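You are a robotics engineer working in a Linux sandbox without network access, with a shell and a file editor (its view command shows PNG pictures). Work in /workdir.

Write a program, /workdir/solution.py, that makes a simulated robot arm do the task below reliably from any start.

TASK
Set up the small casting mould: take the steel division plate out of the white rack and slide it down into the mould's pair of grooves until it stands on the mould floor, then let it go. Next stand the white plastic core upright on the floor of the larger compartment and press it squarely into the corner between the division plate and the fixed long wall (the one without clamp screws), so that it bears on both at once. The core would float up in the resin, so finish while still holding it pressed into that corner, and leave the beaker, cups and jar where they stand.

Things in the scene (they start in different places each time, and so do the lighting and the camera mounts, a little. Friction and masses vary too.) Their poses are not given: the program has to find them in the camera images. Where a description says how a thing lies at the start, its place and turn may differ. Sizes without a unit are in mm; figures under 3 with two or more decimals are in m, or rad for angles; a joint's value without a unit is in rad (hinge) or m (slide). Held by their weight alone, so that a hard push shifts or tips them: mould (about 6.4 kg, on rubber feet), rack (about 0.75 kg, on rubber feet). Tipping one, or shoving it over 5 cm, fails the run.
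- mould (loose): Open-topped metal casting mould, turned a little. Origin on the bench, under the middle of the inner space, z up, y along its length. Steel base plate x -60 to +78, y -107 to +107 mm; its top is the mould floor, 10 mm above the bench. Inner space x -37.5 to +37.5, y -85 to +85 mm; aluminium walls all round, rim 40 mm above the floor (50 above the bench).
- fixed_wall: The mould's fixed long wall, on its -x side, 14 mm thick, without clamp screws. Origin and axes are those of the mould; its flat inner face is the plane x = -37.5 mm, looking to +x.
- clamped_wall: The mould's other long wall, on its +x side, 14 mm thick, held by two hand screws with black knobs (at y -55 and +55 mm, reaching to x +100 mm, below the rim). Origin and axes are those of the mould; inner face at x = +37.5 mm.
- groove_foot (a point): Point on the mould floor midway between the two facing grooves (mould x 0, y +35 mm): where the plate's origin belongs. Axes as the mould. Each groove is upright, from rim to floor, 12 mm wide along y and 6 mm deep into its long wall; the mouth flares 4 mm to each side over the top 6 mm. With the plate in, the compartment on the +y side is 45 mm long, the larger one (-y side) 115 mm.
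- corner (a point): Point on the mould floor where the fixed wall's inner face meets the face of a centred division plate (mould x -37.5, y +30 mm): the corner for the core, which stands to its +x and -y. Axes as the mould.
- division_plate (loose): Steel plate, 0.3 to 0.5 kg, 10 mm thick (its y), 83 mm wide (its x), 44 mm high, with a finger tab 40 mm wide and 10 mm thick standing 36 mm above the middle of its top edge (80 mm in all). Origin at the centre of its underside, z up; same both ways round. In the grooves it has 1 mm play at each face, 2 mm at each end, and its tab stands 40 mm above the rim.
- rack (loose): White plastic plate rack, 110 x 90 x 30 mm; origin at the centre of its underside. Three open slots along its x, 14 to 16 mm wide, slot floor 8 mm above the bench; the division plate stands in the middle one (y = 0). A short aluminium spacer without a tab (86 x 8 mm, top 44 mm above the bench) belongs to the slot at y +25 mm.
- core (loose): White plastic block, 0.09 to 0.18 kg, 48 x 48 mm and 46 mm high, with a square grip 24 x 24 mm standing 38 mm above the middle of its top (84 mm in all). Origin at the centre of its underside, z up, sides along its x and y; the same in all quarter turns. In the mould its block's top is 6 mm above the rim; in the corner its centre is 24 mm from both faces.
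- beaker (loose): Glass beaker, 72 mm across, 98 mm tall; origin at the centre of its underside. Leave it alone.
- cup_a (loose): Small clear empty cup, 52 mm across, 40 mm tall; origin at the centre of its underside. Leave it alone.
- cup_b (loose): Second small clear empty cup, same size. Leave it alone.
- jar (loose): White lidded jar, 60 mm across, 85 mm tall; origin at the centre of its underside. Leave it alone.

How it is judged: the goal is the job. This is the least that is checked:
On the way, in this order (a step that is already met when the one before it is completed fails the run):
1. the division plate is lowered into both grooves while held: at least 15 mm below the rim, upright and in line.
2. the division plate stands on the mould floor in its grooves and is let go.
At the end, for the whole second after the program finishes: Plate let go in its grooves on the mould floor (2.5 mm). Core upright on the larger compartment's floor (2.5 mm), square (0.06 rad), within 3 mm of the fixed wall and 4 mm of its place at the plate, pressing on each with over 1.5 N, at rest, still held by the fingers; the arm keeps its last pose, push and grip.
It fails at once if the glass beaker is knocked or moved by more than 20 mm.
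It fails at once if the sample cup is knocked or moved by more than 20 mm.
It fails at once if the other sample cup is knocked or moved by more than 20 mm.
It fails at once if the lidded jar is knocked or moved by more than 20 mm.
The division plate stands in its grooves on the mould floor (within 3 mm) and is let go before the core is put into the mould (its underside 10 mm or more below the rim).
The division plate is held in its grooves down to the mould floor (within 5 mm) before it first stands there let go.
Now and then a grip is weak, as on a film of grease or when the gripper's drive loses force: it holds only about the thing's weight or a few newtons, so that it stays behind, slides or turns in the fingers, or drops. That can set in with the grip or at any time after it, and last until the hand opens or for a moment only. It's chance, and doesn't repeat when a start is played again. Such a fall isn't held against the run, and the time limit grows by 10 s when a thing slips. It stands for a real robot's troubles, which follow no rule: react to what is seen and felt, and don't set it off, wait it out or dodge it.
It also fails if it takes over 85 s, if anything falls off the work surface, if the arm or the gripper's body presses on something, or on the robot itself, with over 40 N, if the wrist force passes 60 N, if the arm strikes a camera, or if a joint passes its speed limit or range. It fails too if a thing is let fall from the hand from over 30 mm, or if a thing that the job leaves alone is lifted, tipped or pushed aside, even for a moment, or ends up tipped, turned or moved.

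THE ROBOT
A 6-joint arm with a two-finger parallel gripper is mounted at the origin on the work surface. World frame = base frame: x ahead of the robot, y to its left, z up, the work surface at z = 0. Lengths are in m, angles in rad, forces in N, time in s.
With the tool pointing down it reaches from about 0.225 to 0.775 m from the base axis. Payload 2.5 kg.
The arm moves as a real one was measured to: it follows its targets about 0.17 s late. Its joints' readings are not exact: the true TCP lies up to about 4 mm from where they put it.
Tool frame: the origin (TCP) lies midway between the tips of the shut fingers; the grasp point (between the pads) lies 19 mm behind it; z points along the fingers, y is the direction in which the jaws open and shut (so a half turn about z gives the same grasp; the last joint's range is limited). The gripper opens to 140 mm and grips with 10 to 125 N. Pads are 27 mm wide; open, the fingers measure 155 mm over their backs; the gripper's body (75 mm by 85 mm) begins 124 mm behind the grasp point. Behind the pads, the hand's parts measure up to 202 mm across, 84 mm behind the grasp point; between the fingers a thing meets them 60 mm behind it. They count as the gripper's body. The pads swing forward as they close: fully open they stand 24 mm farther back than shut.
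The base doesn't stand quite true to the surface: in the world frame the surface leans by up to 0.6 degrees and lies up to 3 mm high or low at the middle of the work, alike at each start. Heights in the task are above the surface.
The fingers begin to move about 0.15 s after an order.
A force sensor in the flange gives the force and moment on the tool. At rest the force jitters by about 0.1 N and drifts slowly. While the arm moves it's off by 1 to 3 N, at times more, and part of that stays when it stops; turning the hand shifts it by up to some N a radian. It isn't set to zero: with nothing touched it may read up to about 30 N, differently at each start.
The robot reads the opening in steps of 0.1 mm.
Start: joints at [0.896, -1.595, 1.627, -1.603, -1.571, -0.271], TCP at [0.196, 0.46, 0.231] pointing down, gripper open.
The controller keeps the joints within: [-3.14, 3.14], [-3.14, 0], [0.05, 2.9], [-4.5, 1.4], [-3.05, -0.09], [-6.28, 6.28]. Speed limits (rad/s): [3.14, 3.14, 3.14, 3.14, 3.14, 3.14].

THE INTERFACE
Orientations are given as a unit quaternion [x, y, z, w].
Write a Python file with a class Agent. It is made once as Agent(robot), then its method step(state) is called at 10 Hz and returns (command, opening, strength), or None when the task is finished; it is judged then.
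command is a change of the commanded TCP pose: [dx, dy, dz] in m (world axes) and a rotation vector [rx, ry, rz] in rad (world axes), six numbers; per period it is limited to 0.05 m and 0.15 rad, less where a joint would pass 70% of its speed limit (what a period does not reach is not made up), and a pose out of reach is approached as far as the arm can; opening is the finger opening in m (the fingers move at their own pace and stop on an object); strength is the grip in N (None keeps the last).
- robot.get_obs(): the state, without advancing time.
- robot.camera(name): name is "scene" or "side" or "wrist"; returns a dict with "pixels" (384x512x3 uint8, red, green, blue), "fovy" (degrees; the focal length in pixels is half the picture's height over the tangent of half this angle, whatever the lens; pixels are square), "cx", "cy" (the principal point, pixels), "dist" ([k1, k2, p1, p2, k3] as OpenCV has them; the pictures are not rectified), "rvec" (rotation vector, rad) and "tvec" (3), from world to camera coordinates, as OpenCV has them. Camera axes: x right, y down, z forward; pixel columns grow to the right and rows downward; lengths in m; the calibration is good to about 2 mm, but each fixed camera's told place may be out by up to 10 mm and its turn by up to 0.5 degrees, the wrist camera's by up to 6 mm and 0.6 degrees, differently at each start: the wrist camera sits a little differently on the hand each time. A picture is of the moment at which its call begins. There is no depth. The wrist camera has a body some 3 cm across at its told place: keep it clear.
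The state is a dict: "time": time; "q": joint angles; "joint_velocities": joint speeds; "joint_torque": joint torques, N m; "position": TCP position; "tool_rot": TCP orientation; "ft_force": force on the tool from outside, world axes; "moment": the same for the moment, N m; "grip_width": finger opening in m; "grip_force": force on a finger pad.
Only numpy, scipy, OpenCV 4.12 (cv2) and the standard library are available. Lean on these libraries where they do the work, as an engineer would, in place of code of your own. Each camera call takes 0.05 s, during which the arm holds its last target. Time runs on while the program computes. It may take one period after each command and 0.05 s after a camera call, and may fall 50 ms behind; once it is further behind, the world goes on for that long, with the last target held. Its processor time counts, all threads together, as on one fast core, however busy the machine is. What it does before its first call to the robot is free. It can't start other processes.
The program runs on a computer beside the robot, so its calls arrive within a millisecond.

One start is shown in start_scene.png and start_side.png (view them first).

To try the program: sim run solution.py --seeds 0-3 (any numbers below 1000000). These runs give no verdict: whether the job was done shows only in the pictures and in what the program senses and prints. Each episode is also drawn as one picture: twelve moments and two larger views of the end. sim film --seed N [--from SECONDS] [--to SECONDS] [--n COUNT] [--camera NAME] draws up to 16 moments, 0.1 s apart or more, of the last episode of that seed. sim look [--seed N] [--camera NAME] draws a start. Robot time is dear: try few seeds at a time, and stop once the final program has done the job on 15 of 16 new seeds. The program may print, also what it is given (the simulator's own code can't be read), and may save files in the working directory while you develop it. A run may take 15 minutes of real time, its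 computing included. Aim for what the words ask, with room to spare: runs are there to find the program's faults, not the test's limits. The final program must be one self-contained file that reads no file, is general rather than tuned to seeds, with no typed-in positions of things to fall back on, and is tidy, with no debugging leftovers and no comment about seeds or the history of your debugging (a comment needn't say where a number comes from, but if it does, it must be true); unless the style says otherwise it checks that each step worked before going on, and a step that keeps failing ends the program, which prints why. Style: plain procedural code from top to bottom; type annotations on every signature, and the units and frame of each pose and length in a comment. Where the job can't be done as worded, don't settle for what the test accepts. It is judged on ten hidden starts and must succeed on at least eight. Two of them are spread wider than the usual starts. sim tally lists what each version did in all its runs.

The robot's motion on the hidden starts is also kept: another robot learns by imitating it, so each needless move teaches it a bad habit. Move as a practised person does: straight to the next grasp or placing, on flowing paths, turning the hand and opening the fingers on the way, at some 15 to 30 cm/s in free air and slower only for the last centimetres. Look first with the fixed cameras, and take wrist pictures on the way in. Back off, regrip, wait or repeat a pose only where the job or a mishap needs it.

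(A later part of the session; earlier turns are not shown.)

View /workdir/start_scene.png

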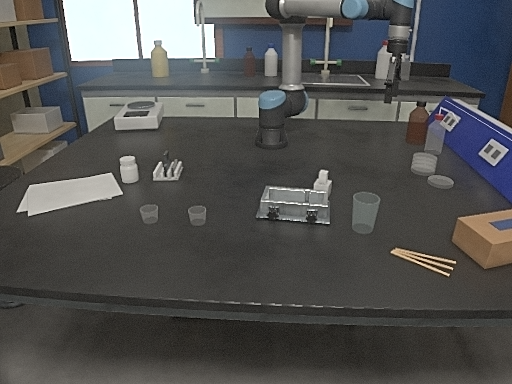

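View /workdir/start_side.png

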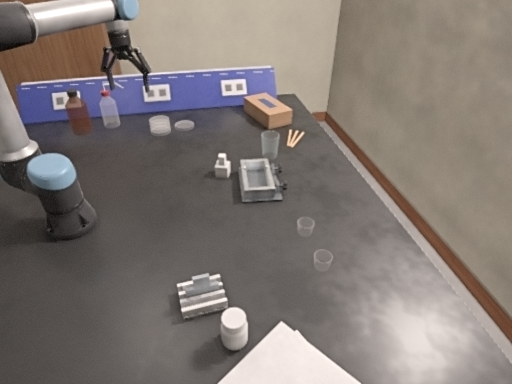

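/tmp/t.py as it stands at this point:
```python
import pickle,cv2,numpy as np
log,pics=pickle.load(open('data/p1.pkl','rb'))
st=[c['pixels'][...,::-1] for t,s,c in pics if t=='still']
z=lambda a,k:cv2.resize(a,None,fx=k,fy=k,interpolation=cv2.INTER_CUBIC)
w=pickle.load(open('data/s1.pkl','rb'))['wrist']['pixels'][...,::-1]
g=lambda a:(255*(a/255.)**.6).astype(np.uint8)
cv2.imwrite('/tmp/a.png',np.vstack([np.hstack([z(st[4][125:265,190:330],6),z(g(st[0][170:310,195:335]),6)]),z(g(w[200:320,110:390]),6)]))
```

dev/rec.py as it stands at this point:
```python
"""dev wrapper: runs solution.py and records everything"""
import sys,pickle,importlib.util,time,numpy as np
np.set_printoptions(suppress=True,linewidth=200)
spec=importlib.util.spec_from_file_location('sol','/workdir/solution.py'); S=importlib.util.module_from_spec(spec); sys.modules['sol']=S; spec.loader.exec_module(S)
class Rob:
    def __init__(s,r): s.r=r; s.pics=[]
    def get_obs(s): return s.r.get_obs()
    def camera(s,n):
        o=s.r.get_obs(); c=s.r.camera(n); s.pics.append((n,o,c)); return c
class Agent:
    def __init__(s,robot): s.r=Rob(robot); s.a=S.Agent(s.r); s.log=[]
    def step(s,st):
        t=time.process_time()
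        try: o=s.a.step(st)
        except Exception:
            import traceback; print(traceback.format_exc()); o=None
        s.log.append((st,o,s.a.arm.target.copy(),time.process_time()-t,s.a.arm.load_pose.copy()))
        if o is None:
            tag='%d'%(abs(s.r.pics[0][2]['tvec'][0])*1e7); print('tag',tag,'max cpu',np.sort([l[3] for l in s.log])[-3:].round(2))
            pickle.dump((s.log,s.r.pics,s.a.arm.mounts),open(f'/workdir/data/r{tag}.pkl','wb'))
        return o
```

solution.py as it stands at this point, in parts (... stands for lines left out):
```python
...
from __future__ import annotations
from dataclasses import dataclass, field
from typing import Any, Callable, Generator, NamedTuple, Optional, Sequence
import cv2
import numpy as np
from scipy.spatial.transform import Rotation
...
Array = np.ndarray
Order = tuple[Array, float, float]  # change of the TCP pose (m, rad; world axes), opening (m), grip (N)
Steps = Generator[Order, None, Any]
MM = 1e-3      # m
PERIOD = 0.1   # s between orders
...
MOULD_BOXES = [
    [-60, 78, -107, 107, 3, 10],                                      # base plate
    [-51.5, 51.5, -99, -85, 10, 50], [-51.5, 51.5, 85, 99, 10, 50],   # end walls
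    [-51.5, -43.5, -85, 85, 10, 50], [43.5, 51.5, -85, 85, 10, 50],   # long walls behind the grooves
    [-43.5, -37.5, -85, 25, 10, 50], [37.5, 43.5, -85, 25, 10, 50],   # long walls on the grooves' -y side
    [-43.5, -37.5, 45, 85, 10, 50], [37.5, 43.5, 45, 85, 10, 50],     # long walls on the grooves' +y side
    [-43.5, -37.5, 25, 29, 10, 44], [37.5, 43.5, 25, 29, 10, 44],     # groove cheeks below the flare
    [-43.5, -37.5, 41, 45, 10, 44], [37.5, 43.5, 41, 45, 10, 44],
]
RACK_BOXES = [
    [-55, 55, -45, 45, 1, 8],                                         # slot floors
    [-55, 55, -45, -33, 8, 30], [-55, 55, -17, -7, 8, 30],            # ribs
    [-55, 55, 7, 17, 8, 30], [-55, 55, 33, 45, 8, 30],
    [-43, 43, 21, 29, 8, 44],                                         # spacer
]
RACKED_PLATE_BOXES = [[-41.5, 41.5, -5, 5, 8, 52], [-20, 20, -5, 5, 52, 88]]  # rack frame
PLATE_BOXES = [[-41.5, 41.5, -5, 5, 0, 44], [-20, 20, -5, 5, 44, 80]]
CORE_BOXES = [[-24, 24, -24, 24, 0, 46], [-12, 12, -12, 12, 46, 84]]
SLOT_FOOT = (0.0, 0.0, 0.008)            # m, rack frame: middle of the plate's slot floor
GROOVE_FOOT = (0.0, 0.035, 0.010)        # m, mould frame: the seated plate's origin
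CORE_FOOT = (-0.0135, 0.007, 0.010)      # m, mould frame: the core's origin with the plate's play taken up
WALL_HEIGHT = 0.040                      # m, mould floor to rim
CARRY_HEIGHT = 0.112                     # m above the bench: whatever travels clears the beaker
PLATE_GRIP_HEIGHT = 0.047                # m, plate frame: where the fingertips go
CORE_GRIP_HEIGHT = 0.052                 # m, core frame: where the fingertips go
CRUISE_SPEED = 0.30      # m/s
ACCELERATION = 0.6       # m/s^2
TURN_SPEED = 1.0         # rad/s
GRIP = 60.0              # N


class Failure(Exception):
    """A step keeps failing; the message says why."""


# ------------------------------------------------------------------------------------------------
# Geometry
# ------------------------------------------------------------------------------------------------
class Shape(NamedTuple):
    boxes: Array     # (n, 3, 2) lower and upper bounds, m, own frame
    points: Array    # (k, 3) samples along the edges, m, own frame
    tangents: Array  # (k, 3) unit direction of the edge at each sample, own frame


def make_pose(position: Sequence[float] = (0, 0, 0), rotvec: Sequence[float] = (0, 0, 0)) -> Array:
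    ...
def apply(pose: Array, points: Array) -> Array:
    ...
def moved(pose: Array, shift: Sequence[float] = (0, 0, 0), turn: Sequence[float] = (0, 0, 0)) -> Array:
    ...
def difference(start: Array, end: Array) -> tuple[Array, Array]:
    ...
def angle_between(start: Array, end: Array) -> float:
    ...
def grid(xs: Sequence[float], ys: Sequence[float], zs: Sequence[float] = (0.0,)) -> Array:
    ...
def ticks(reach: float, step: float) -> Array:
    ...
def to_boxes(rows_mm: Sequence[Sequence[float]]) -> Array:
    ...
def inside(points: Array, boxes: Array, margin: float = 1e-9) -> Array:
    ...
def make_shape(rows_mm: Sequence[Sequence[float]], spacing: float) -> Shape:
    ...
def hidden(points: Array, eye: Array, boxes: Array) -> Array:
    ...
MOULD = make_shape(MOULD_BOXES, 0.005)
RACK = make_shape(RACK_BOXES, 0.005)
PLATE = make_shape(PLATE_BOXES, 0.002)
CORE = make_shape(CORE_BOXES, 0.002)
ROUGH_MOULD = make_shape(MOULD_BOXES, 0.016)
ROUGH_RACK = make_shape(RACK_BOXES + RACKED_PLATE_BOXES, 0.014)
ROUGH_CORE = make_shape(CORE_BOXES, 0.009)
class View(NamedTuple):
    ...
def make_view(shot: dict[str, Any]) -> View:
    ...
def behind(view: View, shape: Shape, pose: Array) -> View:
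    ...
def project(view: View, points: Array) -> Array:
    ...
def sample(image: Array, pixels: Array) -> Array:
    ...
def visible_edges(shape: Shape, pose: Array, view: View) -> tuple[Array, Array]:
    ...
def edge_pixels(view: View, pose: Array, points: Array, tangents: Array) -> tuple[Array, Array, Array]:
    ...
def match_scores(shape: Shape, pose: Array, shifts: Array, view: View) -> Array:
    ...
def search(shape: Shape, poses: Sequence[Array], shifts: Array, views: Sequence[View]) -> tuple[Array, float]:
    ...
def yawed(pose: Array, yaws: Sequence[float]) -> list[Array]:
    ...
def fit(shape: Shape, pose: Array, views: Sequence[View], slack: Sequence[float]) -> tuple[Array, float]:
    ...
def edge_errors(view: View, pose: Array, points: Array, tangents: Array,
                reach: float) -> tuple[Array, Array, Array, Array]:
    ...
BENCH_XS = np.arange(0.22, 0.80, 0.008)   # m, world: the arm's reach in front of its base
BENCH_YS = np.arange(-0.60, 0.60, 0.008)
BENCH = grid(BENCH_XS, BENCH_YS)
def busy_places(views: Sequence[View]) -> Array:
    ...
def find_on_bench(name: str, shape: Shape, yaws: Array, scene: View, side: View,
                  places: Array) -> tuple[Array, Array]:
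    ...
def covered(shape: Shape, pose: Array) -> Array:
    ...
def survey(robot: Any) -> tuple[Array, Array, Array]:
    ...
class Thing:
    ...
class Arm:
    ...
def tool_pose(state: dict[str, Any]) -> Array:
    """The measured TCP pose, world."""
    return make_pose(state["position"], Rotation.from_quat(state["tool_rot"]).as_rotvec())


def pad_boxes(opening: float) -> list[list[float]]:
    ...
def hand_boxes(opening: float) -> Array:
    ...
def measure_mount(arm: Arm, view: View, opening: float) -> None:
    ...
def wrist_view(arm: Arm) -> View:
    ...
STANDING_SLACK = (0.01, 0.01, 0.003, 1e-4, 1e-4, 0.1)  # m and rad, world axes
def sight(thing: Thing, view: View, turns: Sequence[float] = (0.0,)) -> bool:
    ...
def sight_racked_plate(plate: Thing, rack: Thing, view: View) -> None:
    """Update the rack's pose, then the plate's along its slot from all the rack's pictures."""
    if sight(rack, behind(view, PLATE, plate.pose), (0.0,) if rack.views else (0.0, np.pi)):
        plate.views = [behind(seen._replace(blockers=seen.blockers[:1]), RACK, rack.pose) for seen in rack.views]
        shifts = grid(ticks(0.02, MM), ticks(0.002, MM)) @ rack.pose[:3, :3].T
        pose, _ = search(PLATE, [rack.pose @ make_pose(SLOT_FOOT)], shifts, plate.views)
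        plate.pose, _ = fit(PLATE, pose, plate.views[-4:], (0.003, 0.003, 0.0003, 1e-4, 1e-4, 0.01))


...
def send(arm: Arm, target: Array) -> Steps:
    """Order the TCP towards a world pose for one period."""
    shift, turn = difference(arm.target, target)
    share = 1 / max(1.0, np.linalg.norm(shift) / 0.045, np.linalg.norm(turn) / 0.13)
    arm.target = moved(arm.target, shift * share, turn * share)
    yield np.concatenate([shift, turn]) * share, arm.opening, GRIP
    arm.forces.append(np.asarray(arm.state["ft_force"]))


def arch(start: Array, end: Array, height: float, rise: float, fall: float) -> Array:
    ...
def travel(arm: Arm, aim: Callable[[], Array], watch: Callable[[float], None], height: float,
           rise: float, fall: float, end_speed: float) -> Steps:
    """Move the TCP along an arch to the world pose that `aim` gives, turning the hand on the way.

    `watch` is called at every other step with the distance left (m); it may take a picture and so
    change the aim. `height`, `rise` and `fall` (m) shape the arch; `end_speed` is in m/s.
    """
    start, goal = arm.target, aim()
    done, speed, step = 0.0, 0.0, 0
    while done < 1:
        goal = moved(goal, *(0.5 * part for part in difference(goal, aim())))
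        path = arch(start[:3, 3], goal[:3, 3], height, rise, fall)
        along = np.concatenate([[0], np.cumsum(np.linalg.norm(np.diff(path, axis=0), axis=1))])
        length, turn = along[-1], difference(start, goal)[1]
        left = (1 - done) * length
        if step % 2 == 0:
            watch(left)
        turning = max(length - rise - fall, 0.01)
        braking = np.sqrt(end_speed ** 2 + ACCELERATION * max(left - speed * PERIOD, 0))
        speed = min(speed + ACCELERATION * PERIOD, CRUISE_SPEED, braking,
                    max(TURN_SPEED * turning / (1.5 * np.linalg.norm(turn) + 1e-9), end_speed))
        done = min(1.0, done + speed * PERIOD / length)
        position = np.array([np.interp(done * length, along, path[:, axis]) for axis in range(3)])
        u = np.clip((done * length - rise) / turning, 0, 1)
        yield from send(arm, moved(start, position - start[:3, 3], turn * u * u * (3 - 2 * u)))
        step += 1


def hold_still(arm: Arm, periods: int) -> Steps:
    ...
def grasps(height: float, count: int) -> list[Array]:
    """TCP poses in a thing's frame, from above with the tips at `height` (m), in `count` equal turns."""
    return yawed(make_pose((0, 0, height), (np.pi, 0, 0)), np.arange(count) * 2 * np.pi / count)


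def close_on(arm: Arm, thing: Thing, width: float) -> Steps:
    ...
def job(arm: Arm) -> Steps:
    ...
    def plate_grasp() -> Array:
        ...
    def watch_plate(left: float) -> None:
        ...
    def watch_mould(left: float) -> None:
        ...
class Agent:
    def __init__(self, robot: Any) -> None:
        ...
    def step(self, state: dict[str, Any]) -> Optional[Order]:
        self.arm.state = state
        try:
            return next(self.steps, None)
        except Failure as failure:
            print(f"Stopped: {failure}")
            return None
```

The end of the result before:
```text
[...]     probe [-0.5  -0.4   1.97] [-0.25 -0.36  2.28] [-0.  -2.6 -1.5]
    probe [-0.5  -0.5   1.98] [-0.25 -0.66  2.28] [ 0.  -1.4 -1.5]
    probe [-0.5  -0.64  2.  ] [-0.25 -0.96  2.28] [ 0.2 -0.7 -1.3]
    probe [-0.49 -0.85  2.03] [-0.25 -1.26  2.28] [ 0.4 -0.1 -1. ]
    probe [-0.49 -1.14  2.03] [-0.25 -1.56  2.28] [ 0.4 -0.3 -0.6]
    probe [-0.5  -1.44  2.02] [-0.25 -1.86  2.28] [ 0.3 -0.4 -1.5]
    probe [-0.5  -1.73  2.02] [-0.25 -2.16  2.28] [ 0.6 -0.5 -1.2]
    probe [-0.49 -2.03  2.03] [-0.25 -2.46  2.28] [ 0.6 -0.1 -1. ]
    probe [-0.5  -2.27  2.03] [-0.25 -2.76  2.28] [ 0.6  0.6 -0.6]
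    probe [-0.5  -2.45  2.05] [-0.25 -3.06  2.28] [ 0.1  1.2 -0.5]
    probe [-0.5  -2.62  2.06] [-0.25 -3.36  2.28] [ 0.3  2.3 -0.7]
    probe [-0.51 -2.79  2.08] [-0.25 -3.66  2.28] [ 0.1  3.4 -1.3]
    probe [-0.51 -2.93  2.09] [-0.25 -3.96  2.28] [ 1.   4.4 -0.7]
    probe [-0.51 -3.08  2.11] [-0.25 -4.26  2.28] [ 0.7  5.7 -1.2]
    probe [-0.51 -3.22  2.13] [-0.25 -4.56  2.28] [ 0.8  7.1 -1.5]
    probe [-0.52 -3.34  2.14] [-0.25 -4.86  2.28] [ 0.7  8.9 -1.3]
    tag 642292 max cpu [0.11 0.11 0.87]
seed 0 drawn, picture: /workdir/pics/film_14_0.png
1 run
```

```bash
cd /workdir; cat > dev/common.py <<'E'
import os; os.environ['OMP_NUM_THREADS']=os.environ['OPENBLAS_NUM_THREADS']='1'
import sys; sys.path[:0]=['/workdir','/workdir/dev']
import solution as S, pickle, numpy as np, cv2, draw
np.set_printoptions(precision=2,suppress=True,linewidth=200)
def load(tag): return pickle.load(open(f'/workdir/data/r{tag}.pkl','rb'))
def wview(o,c,mounts):
    v=S.make_view(c); tool=S.tool_pose(o); m=S.moved(np.linalg.inv(tool)@v.pose,*np.split(np.median(mounts,0),2))
    return v._replace(pose=tool@m,blockers=((S.hand_boxes(o['grip_width']),tool),))
E
cat > /tmp/t.py <<'E'
from common import *
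log,pics,mounts=load(642292)
ims=[]
for n,o,c in pics:
    if n=='wrist' and o['time']>5.5:
        v=wview(o,c,mounts); ims.append(draw.overlay(S,v,[(S.PLATE,S.tool_pose(o)@log[-1][4])],k=5,crop=(230,150,70,140)))
cv2.imwrite('/tmp/a.png',draw.grid(ims[::2],6))
for l in log[36:66]: print(round(l[0]['time'],2),l[0]['position']*1e3,l[0]['grip_width'],round(l[0]['grip_force'],1),l[0]['ft_force'],l[0]['moment'])
E
PYTHONPATH=dev python3 /tmp/t.py
```

View /tmp/a.png

View /workdir/pics/film_14_0.png

```text
Traceback (most recent call last):
  File "/tmp/t.py", line 1, in <module>
    from common import *
  File "/workdir/dev/common.py", line 3, in <module>
    import solution as S, pickle, numpy as np, cv2, draw
  File "/workdir/solution.py", line 14, in <module>
    import cv2
ModuleNotFoundError: No module named 'cv2'
```

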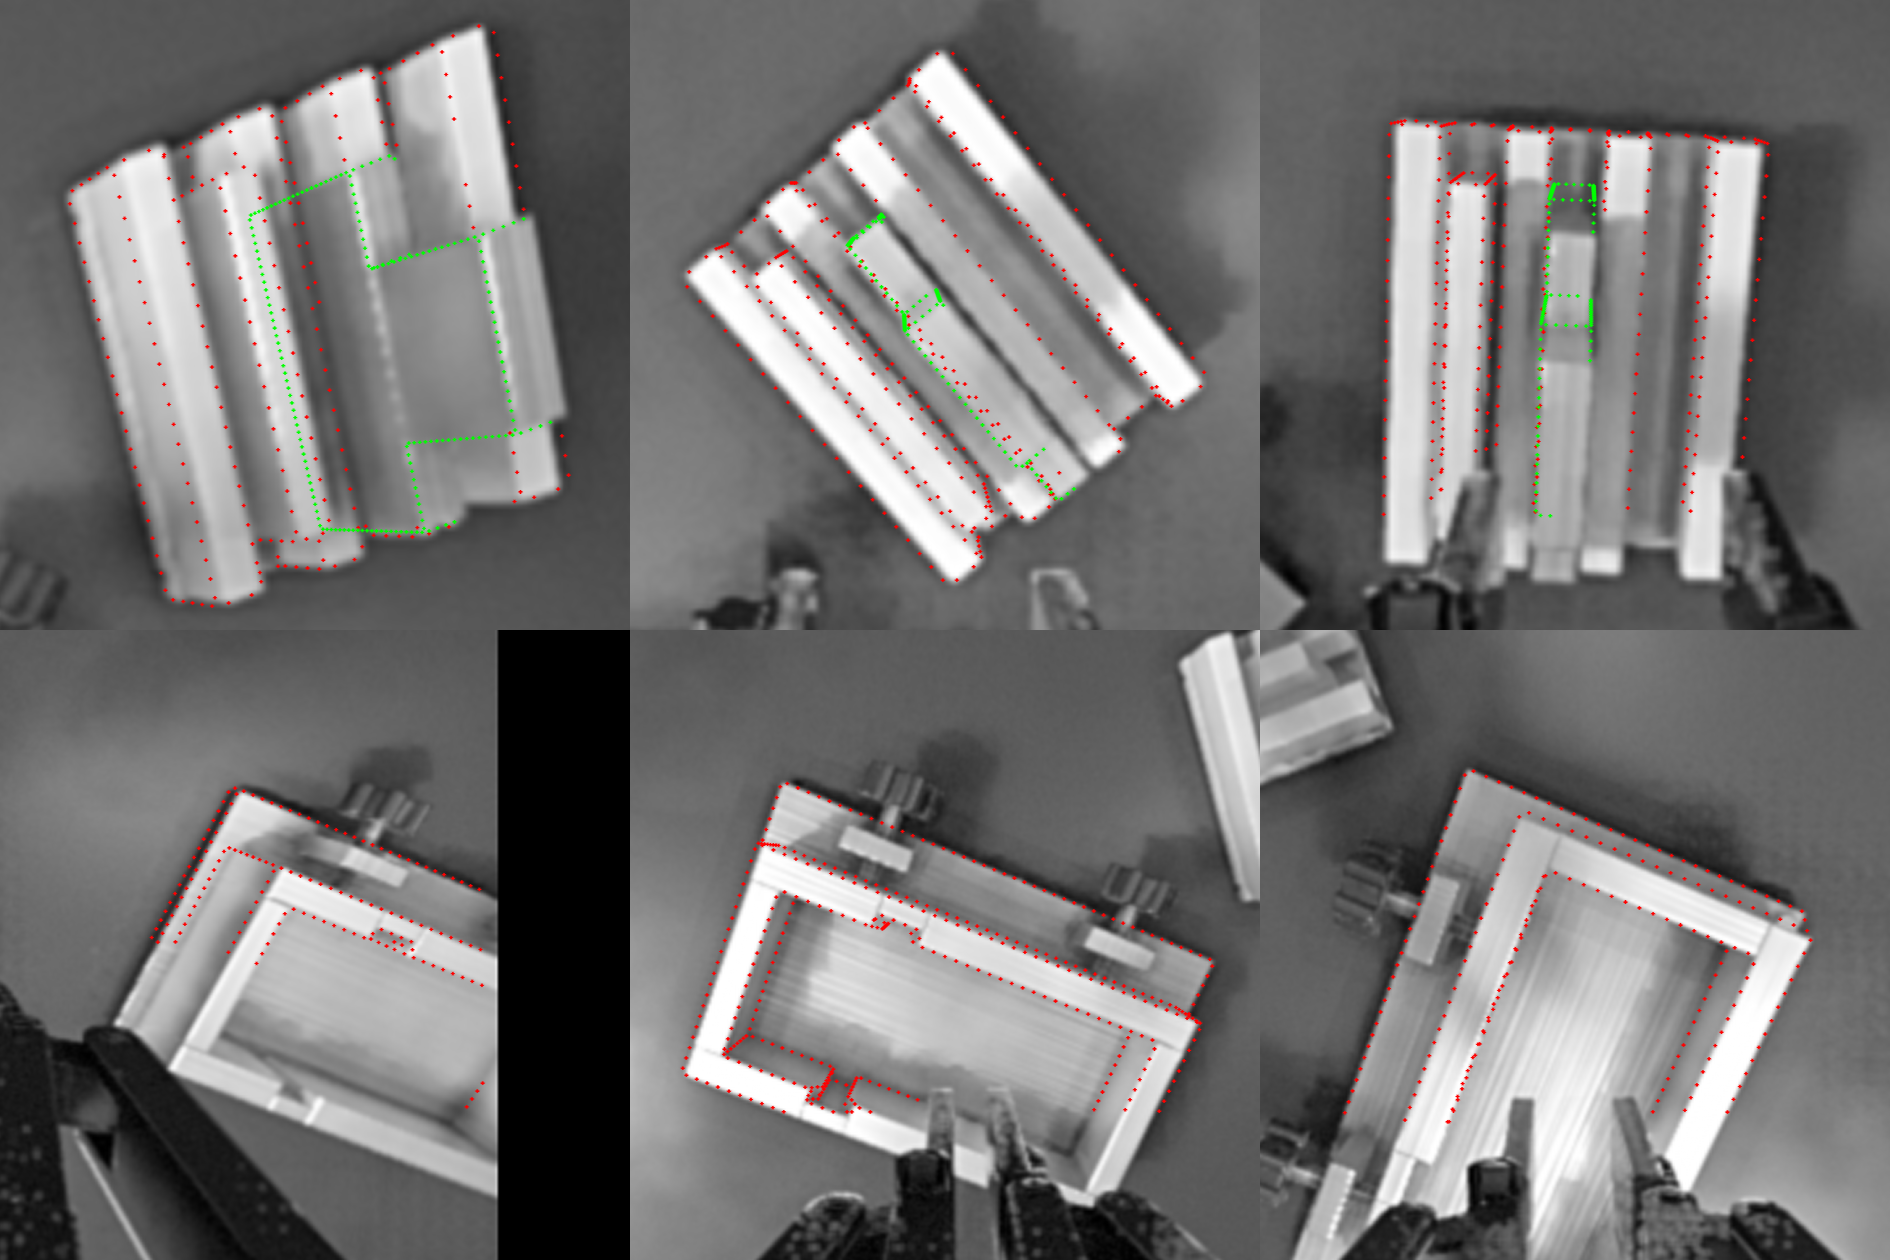

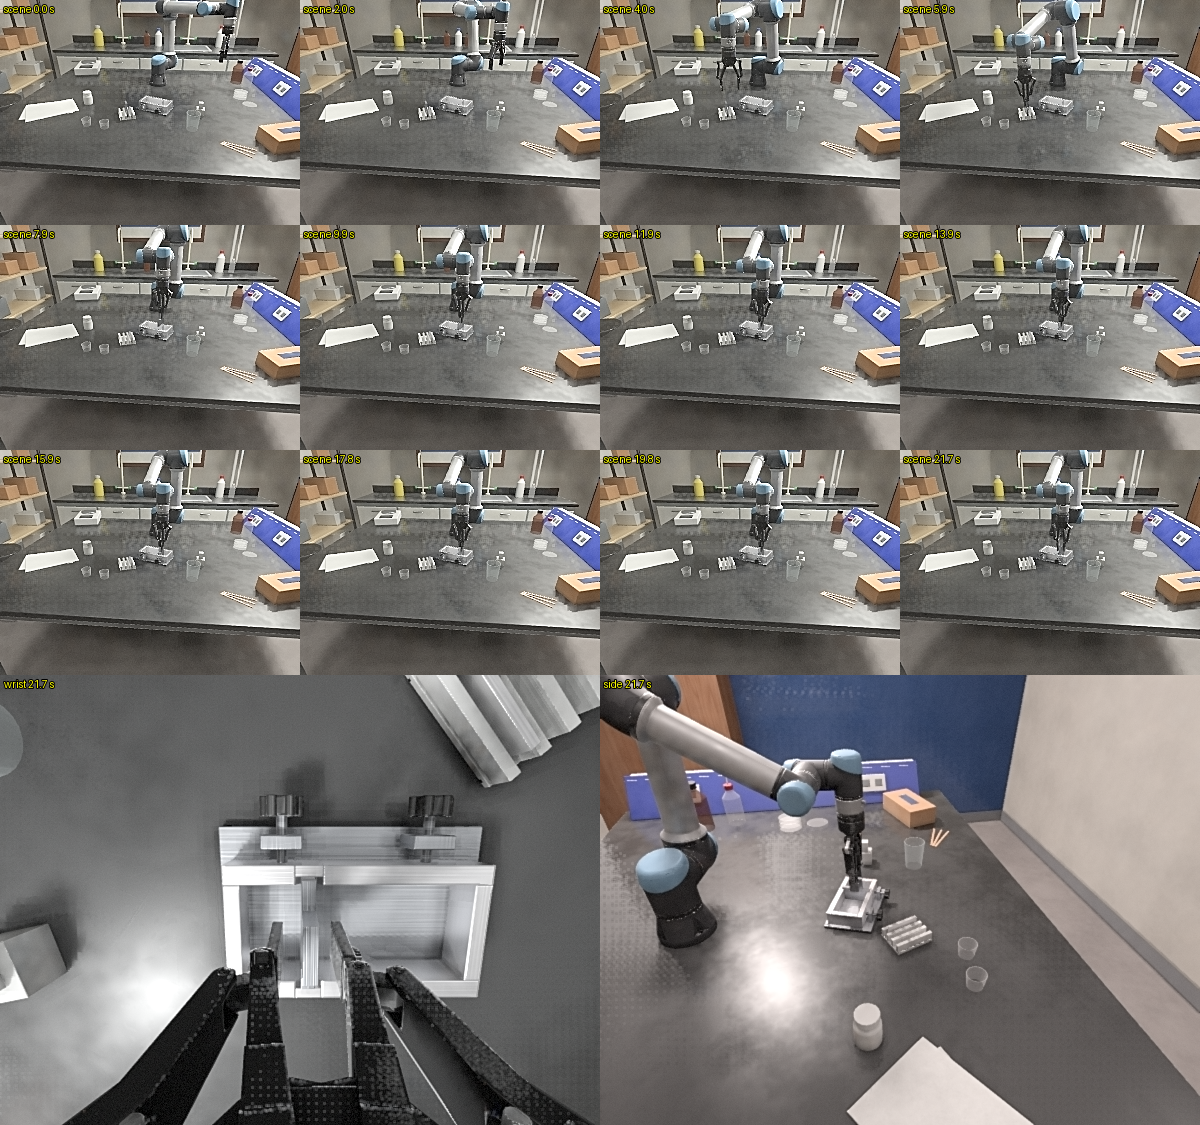

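```bash
cd /workdir; cp /tmp/t.py dev/t.py; python3 dev/t.py
```

View /tmp/a.png

```text
5.09 [ 589.71 -157.85   52.55] 0.03399 0.0 [ 6.43  3.41 -9.64] [ 0.02 -0.24 -0.07]
5.19 [ 589.7  -157.85   50.84] 0.03399 0.0 [ 6.01  2.56 -9.03] [ 0.01 -0.23 -0.05]
5.29 [ 589.72 -157.87   50.17] 0.03399 0.0 [ 6.14  2.96 -8.76] [ 0.02 -0.24 -0.06]
5.39 [ 589.73 -157.88   49.96] 0.02409 0.0 [ 6.13  3.22 -9.05] [ 0.04 -0.24 -0.05]
5.49 [ 589.9  -157.96   50.14] 0.00814 59.6 [ 6.44  2.97 -6.44] [ 0.01 -0.18 -0.06]
5.59 [ 589.9  -157.97   50.13] 0.00814 59.6 [ 5.72  3.29 -6.73] [ 0.05 -0.16 -0.06]
5.74 [ 589.67 -157.84   50.36] 0.00814 58.9 [  6.84   3.28 -12.77] [ 0.05 -0.23 -0.07]
5.84 [ 589.37 -157.79   53.76] 0.00814 58.8 [  7.49   2.46 -14.43] [-0.22 -0.33 -0.11]
5.99 [ 589.5  -157.76   65.33] 0.00814 58.9 [  7.06   4.52 -14.42] [ 0.04 -0.24 -0.06]
6.09 [ 589.38 -157.53   78.09] 0.00814 58.9 [  7.16   3.68 -15.4 ] [ 0.01 -0.26 -0.07]
6.24 [ 588.73 -155.88  103.53] 0.00814 58.9 [  5.99   2.56 -14.48] [-0.14 -0.31 -0.05]
6.34 [ 585.35 -149.63  121.61] 0.00814 58.9 [  7.29   1.33 -12.91] [-0.25 -0.4  -0.07]
6.49 [ 576.29 -132.14  144.16] 0.00814 58.9 [  6.62   1.25 -13.37] [-0.23 -0.36 -0.07]
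6.59 [ 567.49 -115.6   152.29] 0.00814 58.9 [  7.13   0.88 -12.92] [-0.16 -0.29 -0.07]
6.74 [553.09 -88.48 157.71] 0.00814 58.9 [  7.05   0.78 -12.01] [-0.18 -0.3  -0.06]
6.84 [543.03 -69.71 158.5 ] 0.00814 58.9 [  8.08   0.36 -12.47] [-0.13 -0.26 -0.06]
6.99 [528.08 -41.73 158.84] 0.00814 58.9 [  8.35  -0.16 -12.73] [-0.19 -0.27 -0.06]
7.09 [518.51 -23.8  158.35] 0.00814 58.9 [  6.75   0.92 -11.94] [-0.08 -0.23 -0.05]
7.24 [505.45   0.52 155.91] 0.00814 58.9 [  8.47   0.06 -13.52] [-0.13 -0.26 -0.07]
7.34 [498.17  14.21 151.82] 0.00814 58.9 [  8.37  -0.87 -12.  ] [-0.06 -0.18 -0.06]
7.49 [489.45  30.62 142.41] 0.00814 58.9 [  7.26   0.53 -11.03] [-0.02 -0.17 -0.05]
7.59 [486.07  37.33 134.03] 0.00814 58.9 [  7.3    0.17 -12.72] [ 0.03 -0.16 -0.07]
7.74 [483.42  42.59 120.86] 0.00814 58.9 [  7.15   0.43 -12.4 ] [-0.01 -0.18 -0.05]
7.84 [483.13  43.69 113.5 ] 0.00814 58.9 [  7.63  -0.26 -12.15] [-0.05 -0.2  -0.05]
7.99 [483.19  44.3  105.15] 0.00814 58.9 [  6.74  -1.02 -12.65] [-0.1  -0.21 -0.07]
8.09 [483.45  44.43 101.59] 0.00814 58.9 [  7.41   0.39 -12.22] [-0.04 -0.19 -0.04]
8.24 [483.63  44.46  97.92] 0.00814 58.9 [  6.95  -0.54 -11.82] [-0.09 -0.2  -0.05]
8.34 [483.75  44.44  96.27] 0.00814 58.9 [  6.74  -0.65 -11.29] [-0.08 -0.19 -0.05]
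8.44 [483.79  44.42  95.09] 0.00814 58.9 [  6.5   -0.46 -12.1 ] [-0.1  -0.2  -0.06]
8.54 [483.81  44.42  94.24] 0.00814 58.9 [  7.48  -0.27 -12.11] [-0.08 -0.19 -0.06]
```

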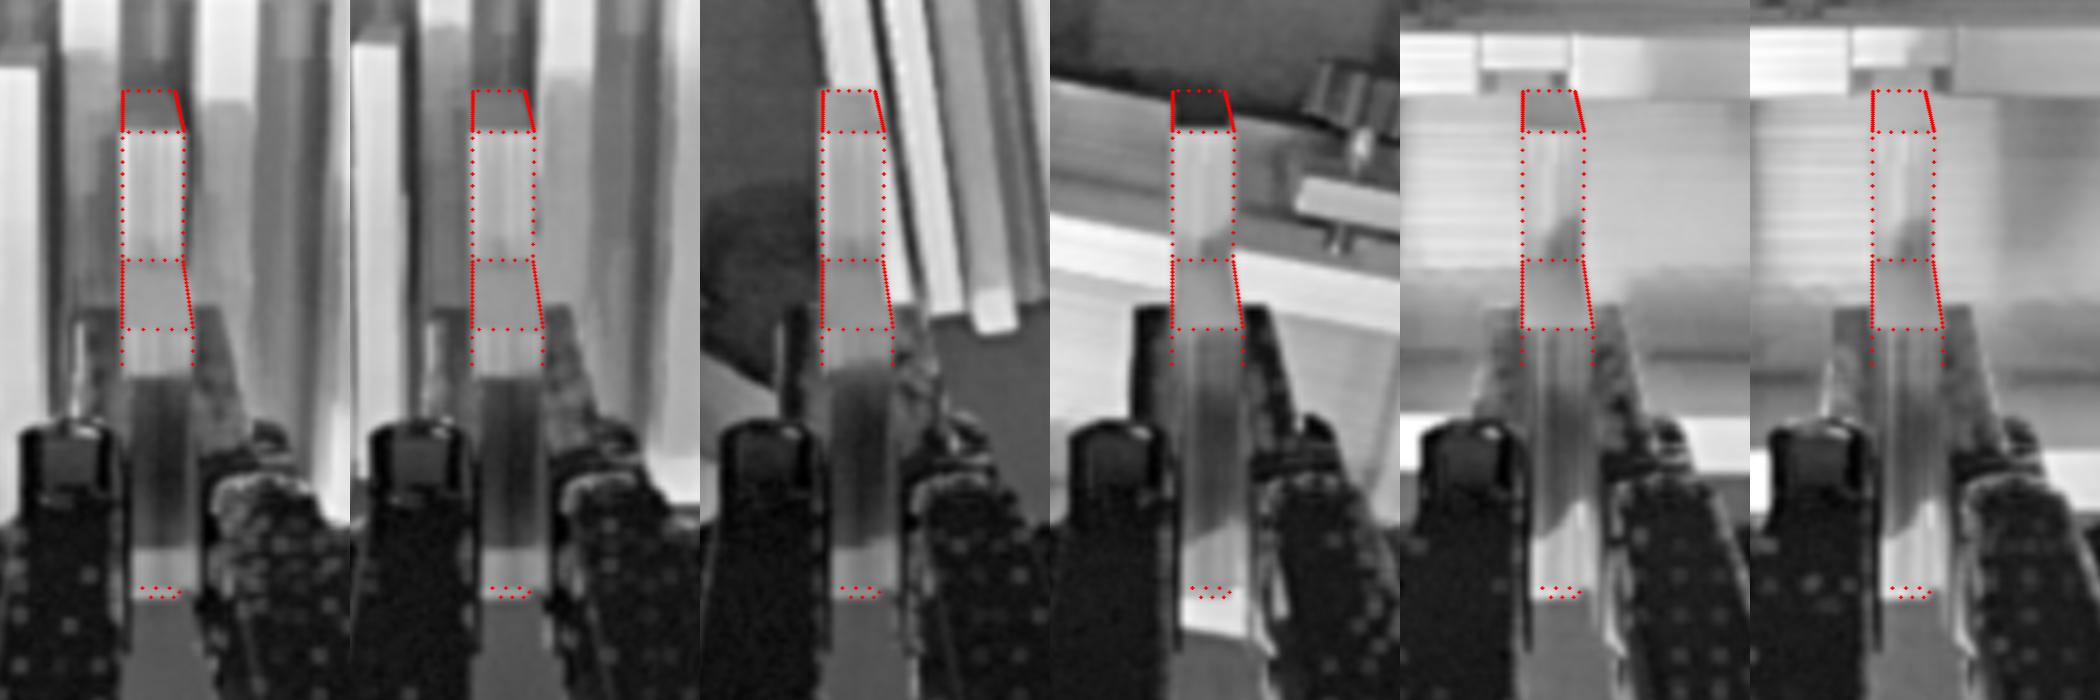

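```bash
cd /workdir; python3 - <<'E'
s=open('solution.py').read()
head=s[:s.index("# ------------------------------------------------------------------------------------------------\n# The arm and its wrist camera")]
open('dev/head.py','w').write(head)
E
cat > dev/tail.py <<'E'
# ------------------------------------------------------------------------------------------------
# The wrist camera
# ------------------------------------------------------------------------------------------------
@dataclass
class Thing:
    name: str
    shape: Shape
    pose: Array                                      # world
    views: list[View] = field(default_factory=list)  # the latest wrist pictures that show it


@dataclass
class Arm:
    robot: Any
    state: dict[str, Any] = field(default_factory=dict)
    target: Array = field(default_factory=make_pose)     # the commanded TCP pose, world
    opening: float = 0.14                                # m, as ordered
    mounts: list[Array] = field(default_factory=list)    # corrections of the camera's pose: m and rad, tool axes
    forces: list[Array] = field(default_factory=list)    # wrist force at each step: N, world axes
    load_pose: Array = field(default_factory=make_pose)  # what the fingers hold, tool frame


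def tool_pose(state: dict[str, Any]) -> Array:
    """The measured TCP pose, world."""
    return make_pose(state["position"], Rotation.from_quat(state["tool_rot"]).as_rotvec())


def pad_boxes(opening: float) -> list[list[float]]:
    """The finger pads (mm, tool frame) at an opening (m); they swing back as they open."""
    half = opening / MM / 2
    tip = np.sqrt(100 ** 2 - (half - 4.9) ** 2) - 99.88
    return [[-13.5, 13.5, half, half + 6.5, tip - 65, tip], [-13.5, 13.5, -half - 6.5, -half, tip - 65, tip]]


def hand_boxes(opening: float) -> Array:
    """Boxes (m, tool frame) around what the wrist camera sees of the hand at an opening (m)."""
    half = opening / MM / 2
    pads = to_boxes(pad_boxes(opening))
    links = [[-20, 20, half, half + 45, -150, -55], [-20, 20, -half - 45, -half, -150, -55]]
    return np.vstack([pads, to_boxes(links)])


def measure_mount(arm: Arm, view: View, opening: float) -> None:
    """Measure where the wrist camera really sits, from the pads in a view placed as told in the tool frame."""
    eye = view.pose[:3, 3]
    pads = make_shape(pad_boxes(opening), 0.002)
    x, y, z = pads.points.T
    inner_front = (x > 0.013) & (np.abs(y) < opening / 2 + MM) & (pads.tangents[:, 2] > 0)
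    outline = (z > z.max() - 0.03) & ~inner_front
    pads = Shape(pads.boxes - eye[:, None], pads.points[outline] - eye, pads.tangents[outline])
    shifts = grid(ticks(0.009, MM), ticks(0.009, MM), ticks(0.006, 0.002))
    pose, _ = search(pads, [make_pose(eye)], shifts, [view])
    pose, share = fit(pads, pose, [view], [0.005] * 6)
    if share > 0.5:
        true_mount = make_pose(eye) @ np.linalg.inv(pose) @ view.pose
        arm.mounts.append(np.concatenate(difference(view.pose, true_mount)))


def wrist_view(arm: Arm) -> tuple[View, Array]:
    """A wrist picture placed in the world with the measured camera mount, and the TCP's world pose then."""
    state = arm.robot.get_obs()
    view, tool = make_view(arm.robot.camera("wrist")), tool_pose(state)
    mount = np.linalg.inv(tool) @ view.pose
    if state["grip_width"] > 0.139:
        measure_mount(arm, view._replace(pose=mount), state["grip_width"])
    if arm.mounts:
        mount = moved(mount, *np.split(np.median(arm.mounts, 0), 2))
    return view._replace(pose=tool @ mount, blockers=((hand_boxes(state["grip_width"]), tool),)), tool


STANDING_SLACK = (0.01, 0.01, 0.003, 1e-4, 1e-4, 0.1)  # m and rad, world axes


def sight(thing: Thing, view: View, turns: Sequence[float] = (0.0,)) -> bool:
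    """Update a standing thing's pose if the view shows enough of it, trying it in the given turns (rad)."""
    middle = project(view, apply(thing.pose, thing.shape.boxes.mean((0, 2))))
    if not (40 < middle[0] < view.grey.shape[1] - 40 and 30 < middle[1] < 235):
        return False
    yaws = np.add.outer(turns, ticks(0.12, 0.04)).ravel()
    shifts = grid(ticks(0.025, 0.0025), ticks(0.025, 0.0025))
    pose, score = search(thing.shape, yawed(thing.pose, yaws), shifts, [view])
    pose, share = fit(thing.shape, pose, [view], STANDING_SLACK)
    print(f"   sight {thing.name} {score:.2f} {share:.2f}", (pose[:3, 3] * 1e3).round(1), round(np.arctan2(pose[1, 0], pose[0, 0]), 3))  # DEV
    if score < 0.2 or share < 0.45:
        return False
    thing.views = [*thing.views[-5:], view]
    thing.pose, _ = fit(thing.shape, pose, thing.views[-3:], STANDING_SLACK)
    return True


def sight_racked_plate(plate: Thing, rack: Thing, view: View) -> None:
    """Update the rack's pose, then the plate's along its slot from all the rack's pictures."""
    if sight(rack, behind(view, PLATE, plate.pose), (0.0,) if rack.views else (0.0, np.pi)):
        plate.views = [behind(seen._replace(blockers=seen.blockers[:1]), RACK, rack.pose) for seen in rack.views]
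        shifts = grid(ticks(0.02, MM), ticks(0.002, MM)) @ rack.pose[:3, :3].T
        pose, _ = search(PLATE, [rack.pose @ make_pose(SLOT_FOOT)], shifts, plate.views)
        plate.pose, _ = fit(PLATE, pose, plate.views[-4:], (0.003, 0.003, 0.0003, 1e-4, 1e-4, 0.01))
        print("   plate in rack", ((np.linalg.inv(rack.pose) @ plate.pose)[:3, 3] * 1e3).round(1))  # DEV


# ------------------------------------------------------------------------------------------------
# Moving
# ------------------------------------------------------------------------------------------------
def send(arm: Arm, target: Array) -> Steps:
    """Order the TCP towards a world pose for one period."""
    shift, turn = difference(arm.target, target)
    share = 1 / max(1.0, np.linalg.norm(shift) / 0.045, np.linalg.norm(turn) / 0.13)
    arm.target = moved(arm.target, shift * share, turn * share)
    yield np.concatenate([shift, turn]) * share, arm.opening, GRIP
    arm.forces.append(np.asarray(arm.state["ft_force"]))


def hold_still(arm: Arm, periods: int) -> Steps:
    for _ in range(periods):
        yield from send(arm, arm.target)


def arch(start: Array, end: Array, height: float, rise: float, fall: float) -> Array:
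    """Points (m, world) of a path straight up by `rise`, over at `height`, and straight down by `fall`."""
    leave, arrive = start + (0, 0, rise + 1e-5), end + (0, 0, fall + 1e-5)
    first, second = np.array([*start[:2], max(height, leave[2])]), np.array([*end[:2], max(height, arrive[2])])
    corner = (second - first) * min(0.49, 0.08 / (np.linalg.norm(second - first) + 1e-9))
    u = np.linspace(0, 1, 16)[:, None]
    climb = (1 - u) ** 2 * leave + 2 * u * (1 - u) * first + u ** 2 * (first + corner)
    sink = (1 - u) ** 2 * (second - corner) + 2 * u * (1 - u) * second + u ** 2 * arrive
    return np.vstack([start, climb, sink, end])


def travel(arm: Arm, aim: Callable[[], Array], watch: Callable[[float], None], height: float,
           rise: float, fall: float) -> Steps:
    """Move the TCP along an arch to the world pose that `aim` gives, turning the hand on the way.

    `watch` is called at every other step with the distance left (m); it may take a picture and so
    change the aim. `height` (world z), `rise` and `fall` are in m and shape the arch.
    """
    start, goal = arm.target, aim()
    done, speed, step = 0.0, 0.0, 0
    while done < 1:
        goal = moved(goal, *(0.5 * part for part in difference(goal, aim())))
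        path = arch(start[:3, 3], goal[:3, 3], height, rise, fall)
        along = np.concatenate([[0], np.cumsum(np.linalg.norm(np.diff(path, axis=0), axis=1))])
        length, turn = along[-1], difference(start, goal)[1]
        left = (1 - done) * length
        if step % 2 == 0:
            watch(left)
        turning = max(length - rise - fall, 0.01)
        speed = min(speed + ACCELERATION * PERIOD, CRUISE_SPEED,
                    np.sqrt(END_SPEED ** 2 + ACCELERATION * max(left - speed * PERIOD, 0)),
                    TURN_SPEED * turning / (1.5 * np.linalg.norm(turn) + 1e-9))
        done = min(1.0, done + speed * PERIOD / length)
        position = np.array([np.interp(done * length, along, path[:, axis]) for axis in range(3)])
        u = np.clip((done * length - rise) / turning, 0, 1)
        yield from send(arm, moved(start, position - start[:3, 3], turn * u * u * (3 - 2 * u)))
        step += 1


def grasps(height: float, count: int) -> list[Array]:
    """TCP poses in a thing's frame, from above with the tips at `height` (m), in `count` equal turns."""
    return yawed(make_pose((0, 0, height), (np.pi, 0, 0)), np.arange(count) * 2 * np.pi / count)


def close_on(arm: Arm, width: float) -> Steps:
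    """Close the fingers; true if they grip something of that width (m)."""
    arm.opening = 0.0
    for _ in range(10):
        yield from hold_still(arm, 1)
        if arm.state["grip_force"] > 0.7 * GRIP:
            break
    return -0.004 < arm.state["grip_width"] - width < 0.002


def lower(arm: Arm, seat: Array, tare: Array) -> Steps:
    """Lower the TCP towards a world pose until it bears on something, giving way sideways."""
    lowest, stalls = np.inf, 0
    while True:
        force, height = arm.forces[-1] - tare, arm.state["position"][2] - seat[2, 3]
        print(f"{arm.state['time']:.2f} lower", ((arm.state["position"] - seat[:3, 3]) * 1e3).round(2), force.round(1))  # DEV
        sideways = force[:2] * max(0.0, 1 - 1.5 / (np.linalg.norm(force[:2]) + 1e-9)) * 0.07 * MM
        if force[2] > TOUCH:
            stalls = stalls + 1 if height > lowest - 0.4 * MM else 1
            lowest = min(lowest, height)
            sink = arm.state["position"][2] - arm.target[2, 3]
        else:
            sink = -(0.0012 if height < 0.007 or abs(height - WALL_HEIGHT) < 0.005 else 0.0025)
        yield from send(arm, moved(arm.target, (*np.clip(sideways, -MM, MM), sink)))
        if stalls >= 3 or (stalls and height < 0.004) or height < -0.005:
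            return


def press(arm: Arm, axes: Array, tare: Array) -> Steps:
    """Slide the held core into the corner until it bears steadily on wall, plate and floor."""
    steady = 0
    for _ in range(60):
        force = axes.T @ (arm.forces[-1] - tare)
        print(f"{arm.state['time']:.2f} press", (axes.T @ arm.state["position"] * 1e3).round(2), force.round(1))  # DEV
        excess = force - CORNER_REACTION
        steady = steady + 1 if (np.abs(excess) < (2, 2, 2.5)).all() else 0
        if steady >= 3:
            return True
        gain = np.where(np.abs(force) < 2.5, (0.14, 0.14, 0.02), (0.06, 0.06, 0.015))
        yield from send(arm, moved(arm.target, axes @ np.clip(gain * excess, -1.4, 1.4) * MM))
    return False


END_SPEED = 0.02
TOUCH = 5.0
CORNER_REACTION = np.array([10.0, -10.0, 3.0])


def job(arm: Arm) -> Steps:
    arm.target = tool_pose(arm.state)
    mould_pose, rack_pose, core_pose = survey(arm.robot)
    mould, rack, core = Thing("mould", MOULD, mould_pose), Thing("rack", RACK, rack_pose), Thing("core", CORE, core_pose)
    plate = Thing("plate", PLATE, rack.pose @ make_pose(SLOT_FOOT))

    def plate_grasp() -> Array:
        return min((plate.pose @ g for g in grasps(PLATE_GRIP_HEIGHT, 2)), key=lambda p: angle_between(p, mould.pose @ grasps(0, 1)[0]))

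    def watch_plate(left: float) -> None:
        view, _ = wrist_view(arm)
        if left < 0.2:
            arm.opening = 0.034
        if left > 0.03:
            sight_racked_plate(plate, rack, view)
        if left > 0.25:
            sight(mould, view)

    yield from travel(arm, plate_grasp, watch_plate, 0.16, 0.0, 0.05)
    print("mounts", len(arm.mounts), (np.median(arm.mounts, 0) * 1e3).round(1), (np.std(arm.mounts, 0) * 1e3).round(1))
    ok = yield from close_on(arm, 0.010)
    held = np.linalg.inv(tool_pose(arm.state)) @ plate.pose
    print("grasp", ok, held[:3, 3] * 1e3)
    arm.load_pose = make_pose((held[0, 3], 0, held[2, 3]), (np.pi, 0, 0))

    def watch_mould(left: float) -> None:
        view, tool = wrist_view(arm)
        print(f"{arm.state['time']:.2f} left {left:.3f} grip {arm.state['grip_width']:.4f} {arm.state['grip_force']:.0f}")
        if thing is core:
            view = behind(view, PLATE, plate.pose)
        sight(mould, behind(view, thing.shape, tool @ arm.load_pose))

    thing = plate
    seat = lambda: mould.pose @ make_pose(GROOVE_FOOT) @ np.linalg.inv(arm.load_pose)
    yield from travel(arm, lambda: moved(seat(), (0, 0, WALL_HEIGHT + 0.004)), watch_mould, CARRY_HEIGHT + PLATE_GRIP_HEIGHT, 0.04, 0.02)
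    yield from lower(arm, seat(), np.mean(arm.forces[-3:], 0))
    wrist_view(arm)
    plate.pose = mould.pose @ make_pose(GROOVE_FOOT)
    arm.opening = 0.05
    yield from hold_still(arm, 2)

    thing = core
    final = mould.pose @ make_pose(rotvec=(0, 0, -np.pi / 2)) @ grasps(0, 1)[0]
    midway = moved(final, turn=(0, 0, np.pi / 4))
    grasp = min(grasps(CORE_GRIP_HEIGHT, 4), key=lambda g: angle_between(core.pose @ g, midway))

    def watch_core(left: float) -> None:
        view, _ = wrist_view(arm)
        if left > 0.03:
            sight(core, view)

    yield from travel(arm, lambda: core.pose @ grasp, watch_core, 0.14, 0.04, 0.045)
    ok = yield from close_on(arm, 0.024)
    held = np.linalg.inv(tool_pose(arm.state)) @ core.pose
    print("grasp", ok, held[:3, 3] * 1e3)
    arm.load_pose = make_pose((held[0, 3], 0, held[2, 3]), (np.pi, 0, 0))
    seat = lambda: mould.pose @ make_pose(np.add(CORE_FOOT, (0.005, -0.008, 0)), (0, 0, -np.pi / 2)) @ np.linalg.inv(arm.load_pose)
    yield from travel(arm, lambda: moved(seat(), (0, 0, 0.012)), watch_mould, 0.135 + CORE_GRIP_HEIGHT, 0.03, 0.085)
    tare = np.mean(arm.forces[-3:], 0)
    yield from lower(arm, seat(), tare)
    ok = yield from press(arm, mould.pose[:3, :3], tare)
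    _, tool = wrist_view(arm)
    print("pressed", ok, ((np.linalg.inv(mould.pose) @ tool @ arm.load_pose)[:3, 3] - CORE_FOOT) * 1e3)


class Agent:
    def __init__(self, robot: Any) -> None:
        self.arm = Arm(robot)
        self.steps = job(self.arm)

    def step(self, state: dict[str, Any]) -> Optional[Order]:
        self.arm.state = state
        try:
            return next(self.steps, None)
        except Failure as failure:
            print(f"Stopped: {failure}")
            return None
E
cat dev/head.py dev/tail.py > solution.py; sim run dev/rec.py --seeds 1
```

```text
seed 1: ran (22.97 s, 0.37 s of it while the program computed)
  peaks (forces smoothed over 0.04 s; joint_speed as a share of its limit): {'wrist_N': 28.78, 'joint_speed': 0.29}
  printed:
       sight mould 0.44 0.56 [606.8  70.7  -4.8] 0.357
       sight rack 0.46 0.68 [ 495.3 -427.9   -3.5] -0.12
       plate in rack [ 5.  -0.7  8. ]
       sight rack 0.51 0.75 [ 495.9 -428.9   -4.9] -0.119
       plate in rack [ 5.  -0.7  8. ]
       sight rack 0.51 0.76 [ 496.2 -429.1   -5.1] -0.12
       plate in rack [ 5.  -0.8  8. ]
       sight rack 0.48 0.71 [ 496.5 -428.5   -3.2] -0.12
       plate in rack [ 4.6 -0.7  7.9]
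       sight rack 0.59 0.80 [ 496.5 -428.9   -3.8] -0.122
       plate in rack [ 4.9 -0.7  7.9]
       sight rack 0.56 0.68 [ 496.6 -428.8   -3.7] -0.122
       plate in rack [ 5.  -0.6  8. ]
    mounts 16 [ 2.5  3.   3.8 -0.8  0.1  1.7] [0.1 0.2 0.5 0.5 0.1 0.9]
    grasp True [-0.13852423 -0.19446385 47.28941859]
    6.27 left 0.664 grip 0.0081 60
    6.52 left 0.646 grip 0.0081 60
    6.77 left 0.604 grip 0.0081 60
    7.02 left 0.544 grip 0.0081 60
    7.27 left 0.484 grip 0.0081 60
    7.52 left 0.424 grip 0.0078 66
    7.77 left 0.364 grip 0.0078 66
    8.02 left 0.304 grip 0.0078 66
    8.27 left 0.244 grip 0.0078 66
       sight mould 0.50 0.62 [610.3  72.   -3.2] 0.359
    8.52 left 0.184 grip 0.0078 66
       sight mould 0.51 0.67 [609.9  72.1  -3.3] 0.36
    8.77 left 0.127 grip 0.0078 66
       sight mould 0.56 0.76 [609.4  72.1  -3.9] 0.36
    9.02 left 0.080 grip 0.0078 66
       sight mould 0.51 0.73 [609.1  72.1  -4.5] 0.36
    9.27 left 0.045 grip 0.0078 66
       sight mould 0.49 0.66 [608.8  72.   -4.9] 0.36
    9.52 left 0.021 grip 0.0078 66
       sight mould 0.49 0.72 [608.6  71.7  -5.6] 0.359
    9.77 left 0.007 grip 0.0078 66
       sight mould 0.50 0.74 [608.4  71.4  -5.9] 0.359
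    10.02 left 0.002 grip 0.0078 66
       sight mould 0.53 0.72 [608.8  71.6  -5.5] 0.36
    10.17 lower [-0.16  0.31 46.46] [ 0.5 -0.1  1. ]
    10.27 lower [-0.19  0.27 44.72] [ 0.8 -0.5  0.1]
    10.37 lower [-0.25  0.25 42.67] [ 0.3 -0.4  0.1]
    10.47 lower [-0.27  0.23 41.  ] [ 0.5 -0.   0.2]
    10.57 lower [-0.26  0.23 39.66] [ 0.3  0.3 -0.2]
    10.67 lower [-0.26  0.23 38.41] [0.3 0.2 0.3]
    10.77 lower [-0.26  0.23 37.21] [ 0.4 -0.4 -0.1]
    10.87 lower [-0.16  0.12 36.09] [ 0.7 -0.6  0.5]
    10.97 lower [-0.16  0.04 34.87] [ 0.9 -1.   0.4]
    11.07 lower [-0.14  0.02 33.56] [ 0.9 -1.   0.4]
    11.17 lower [-0.12  0.01 31.66] [ 1.2 -1.8  0.5]
    11.27 lower [-0.13 -0.01 29.34] [ 0.7 -1.8 -0.1]
    11.37 lower [-0.12 -0.03 26.9 ] [ 1.3 -1.3  0.6]
    11.47 lower [-0.11 -0.04 24.41] [ 1.4 -1.7  0.3]
    11.57 lower [-0.1  -0.06 21.92] [ 0.8 -1.5 -0.2]
    11.67 lower [-0.09 -0.08 19.42] [ 0.3 -2.2 -0.3]
    11.77 lower [-0.07 -0.09 16.92] [ 0.8 -1.1  0. ]
    11.87 lower [-0.07 -0.11 14.41] [ 0.2 -1.7  0.3]
    11.97 lower [-0.07 -0.14 11.91] [ 1.1 -2.   0.4]
    12.07 lower [-0.07 -0.15  9.42] [ 0.9 -2.   0.5]
    12.17 lower [-0.06 -0.17  6.91] [ 0.6 -1.1 -0.1]
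    12.27 lower [-0.07 -0.2   4.5 ] [ 0.5 -0.9 -0. ]
    12.37 lower [-0.07 -0.22  2.71] [ 0.2 -1.3  0.2]
    12.47 lower [ 0.48 -0.23  2.22] [-3.8 -0.9 19.3]
       sight core 0.33 0.63 [555.1 300.7  -1.9] 0.058
       sight core 0.51 0.77 [553.7 302.7  -4.7] 0.062
       sight core 0.52 0.84 [553.5 302.8  -5. ] 0.064
       sight core 0.52 0.85 [553.  302.5  -6.1] 0.061
       sight core 0.48 0.81 [553.2 302.1  -5.1] 0.054
       sight core 0.48 0.75 [553.6 301.4  -3.1] 0.058
       sight core 0.49 0.76 [553.7 301.2  -3.6] 0.06
    grasp True [-0.23392253  0.05770375 52.34550195]
    15.62 left 0.442 grip 0.0220 59
    15.87 left 0.424 grip 0.0220 59
    16.12 left 0.389 grip 0.0220 59
    16.37 left 0.355 grip 0.0220 59
       sight mould 0.52 0.68 [608.6  69.3  -5.7] 0.36
    16.62 left 0.321 grip 0.0220 59
       sight mould 0.51 0.64 [608.   71.2  -6.2] 0.361
    16.87 left 0.286 grip 0.0220 59
       sight mould 0.53 0.65 [607.8  71.7  -7. ] 0.36
    17.12 left 0.252 grip 0.0220 59
       sight mould 0.54 0.70 [608.3  72.2  -6.4] 0.36
    17.37 left 0.218 grip 0.0220 59
       sight mould 0.59 0.73 [608.8  72.3  -6.1] 0.359
    17.62 left 0.183 grip 0.0220 59
       sight mould 0.55 0.77 [609.1  72.4  -5.5] 0.36
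    17.87 left 0.149 grip 0.0220 59
       sight mould 0.56 0.73 [609.6  72.3  -5.3] 0.36
    18.12 left 0.115 grip 0.0220 59
       sight mould 0.55 0.69 [609.9  72.3  -4.7] 0.359
    18.37 left 0.080 grip 0.0220 59
       sight mould 0.53 0.68 [610.1  72.2  -5.1] 0.36
    18.62 left 0.047 grip 0.0220 59
       sight mould 0.55 0.65 [610.1  72.3  -4.8] 0.359
    18.87 left 0.022 grip 0.0220 59
       sight mould 0.57 0.62 [610.2  71.7  -5.1] 0.359
    19.12 left 0.008 grip 0.0220 59
       sight mould 0.57 0.67 [610.3  71.3  -5.8] 0.36
    19.37 left 0.002 grip 0.0220 59
       sight mould 0.55 0.63 [610.4  71.   -5.9] 0.361
    19.52 lower [-0.28  0.55 15.06] [-0.3 -0.1  0.3]
    19.62 lower [-0.17  0.41 13.18] [-0.7  0.3  0.5]
    19.72 lower [-0.13  0.35 10.97] [-1.3  0.4  0.4]
    19.82 lower [-0.13  0.34  8.56] [-0.4  0.   0.2]
    19.92 lower [-0.13  0.33  6.09] [-0.3  0.1  0.5]
    20.02 lower [-0.15  0.33  3.69] [-0.5  0.4 -0.1]
    20.12 lower [0.53 0.27 3.18] [-6.7  1.4 24.7]
    20.22 press [ 588.76 -149.8    59.44] [-6.1  3.8 27.6]
    20.32 press [ 588.44 -149.59   59.73] [ 1.7 -0.6  7. ]
    20.42 press [ 587.35 -148.84   59.82] [1.2 0.3 2.1]
    20.52 press [ 586.11 -147.73   59.86] [0.2 0.2 1.3]
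    20.62 press [ 584.88 -146.42   59.86] [-0.3 -0.7  0.9]
    20.72 press [ 583.59 -145.07   59.86] [-0.1 -0.6  1.5]
    20.82 press [ 582.26 -143.74   59.86] [ 2.1 -1.5  0.4]
    20.92 press [ 581.82 -142.66   60.22] [ 9.  -2.3 -1.8]
    21.02 press [ 581.5  -141.66   60.6 ] [14.8 -3.9 -1.6]
    21.12 press [ 581.37 -141.03   60.79] [17.1 -7.9 -3.4]
    21.22 press [ 581.38 -140.82   60.82] [ 16.6 -10.5  -2.1]
    21.32 press [ 581.48 -140.78   60.8 ] [ 13.5 -11.1   0.3]
    21.42 press [ 581.61 -140.75   60.73] [ 11.8 -10.7   2.4]
    21.52 press [ 581.71 -140.76   60.67] [  9.6 -10.1   3.9]
    21.62 press [ 581.76 -140.76   60.64] [ 8.8 -9.5  4.7]
    pressed True [-0.83315847  0.7414711   4.33008708]
    tag 429334 max cpu [0.09 0.1  0.8 ]
seed 1 drawn, picture: /workdir/pics/film_15_1.png
1 run
```

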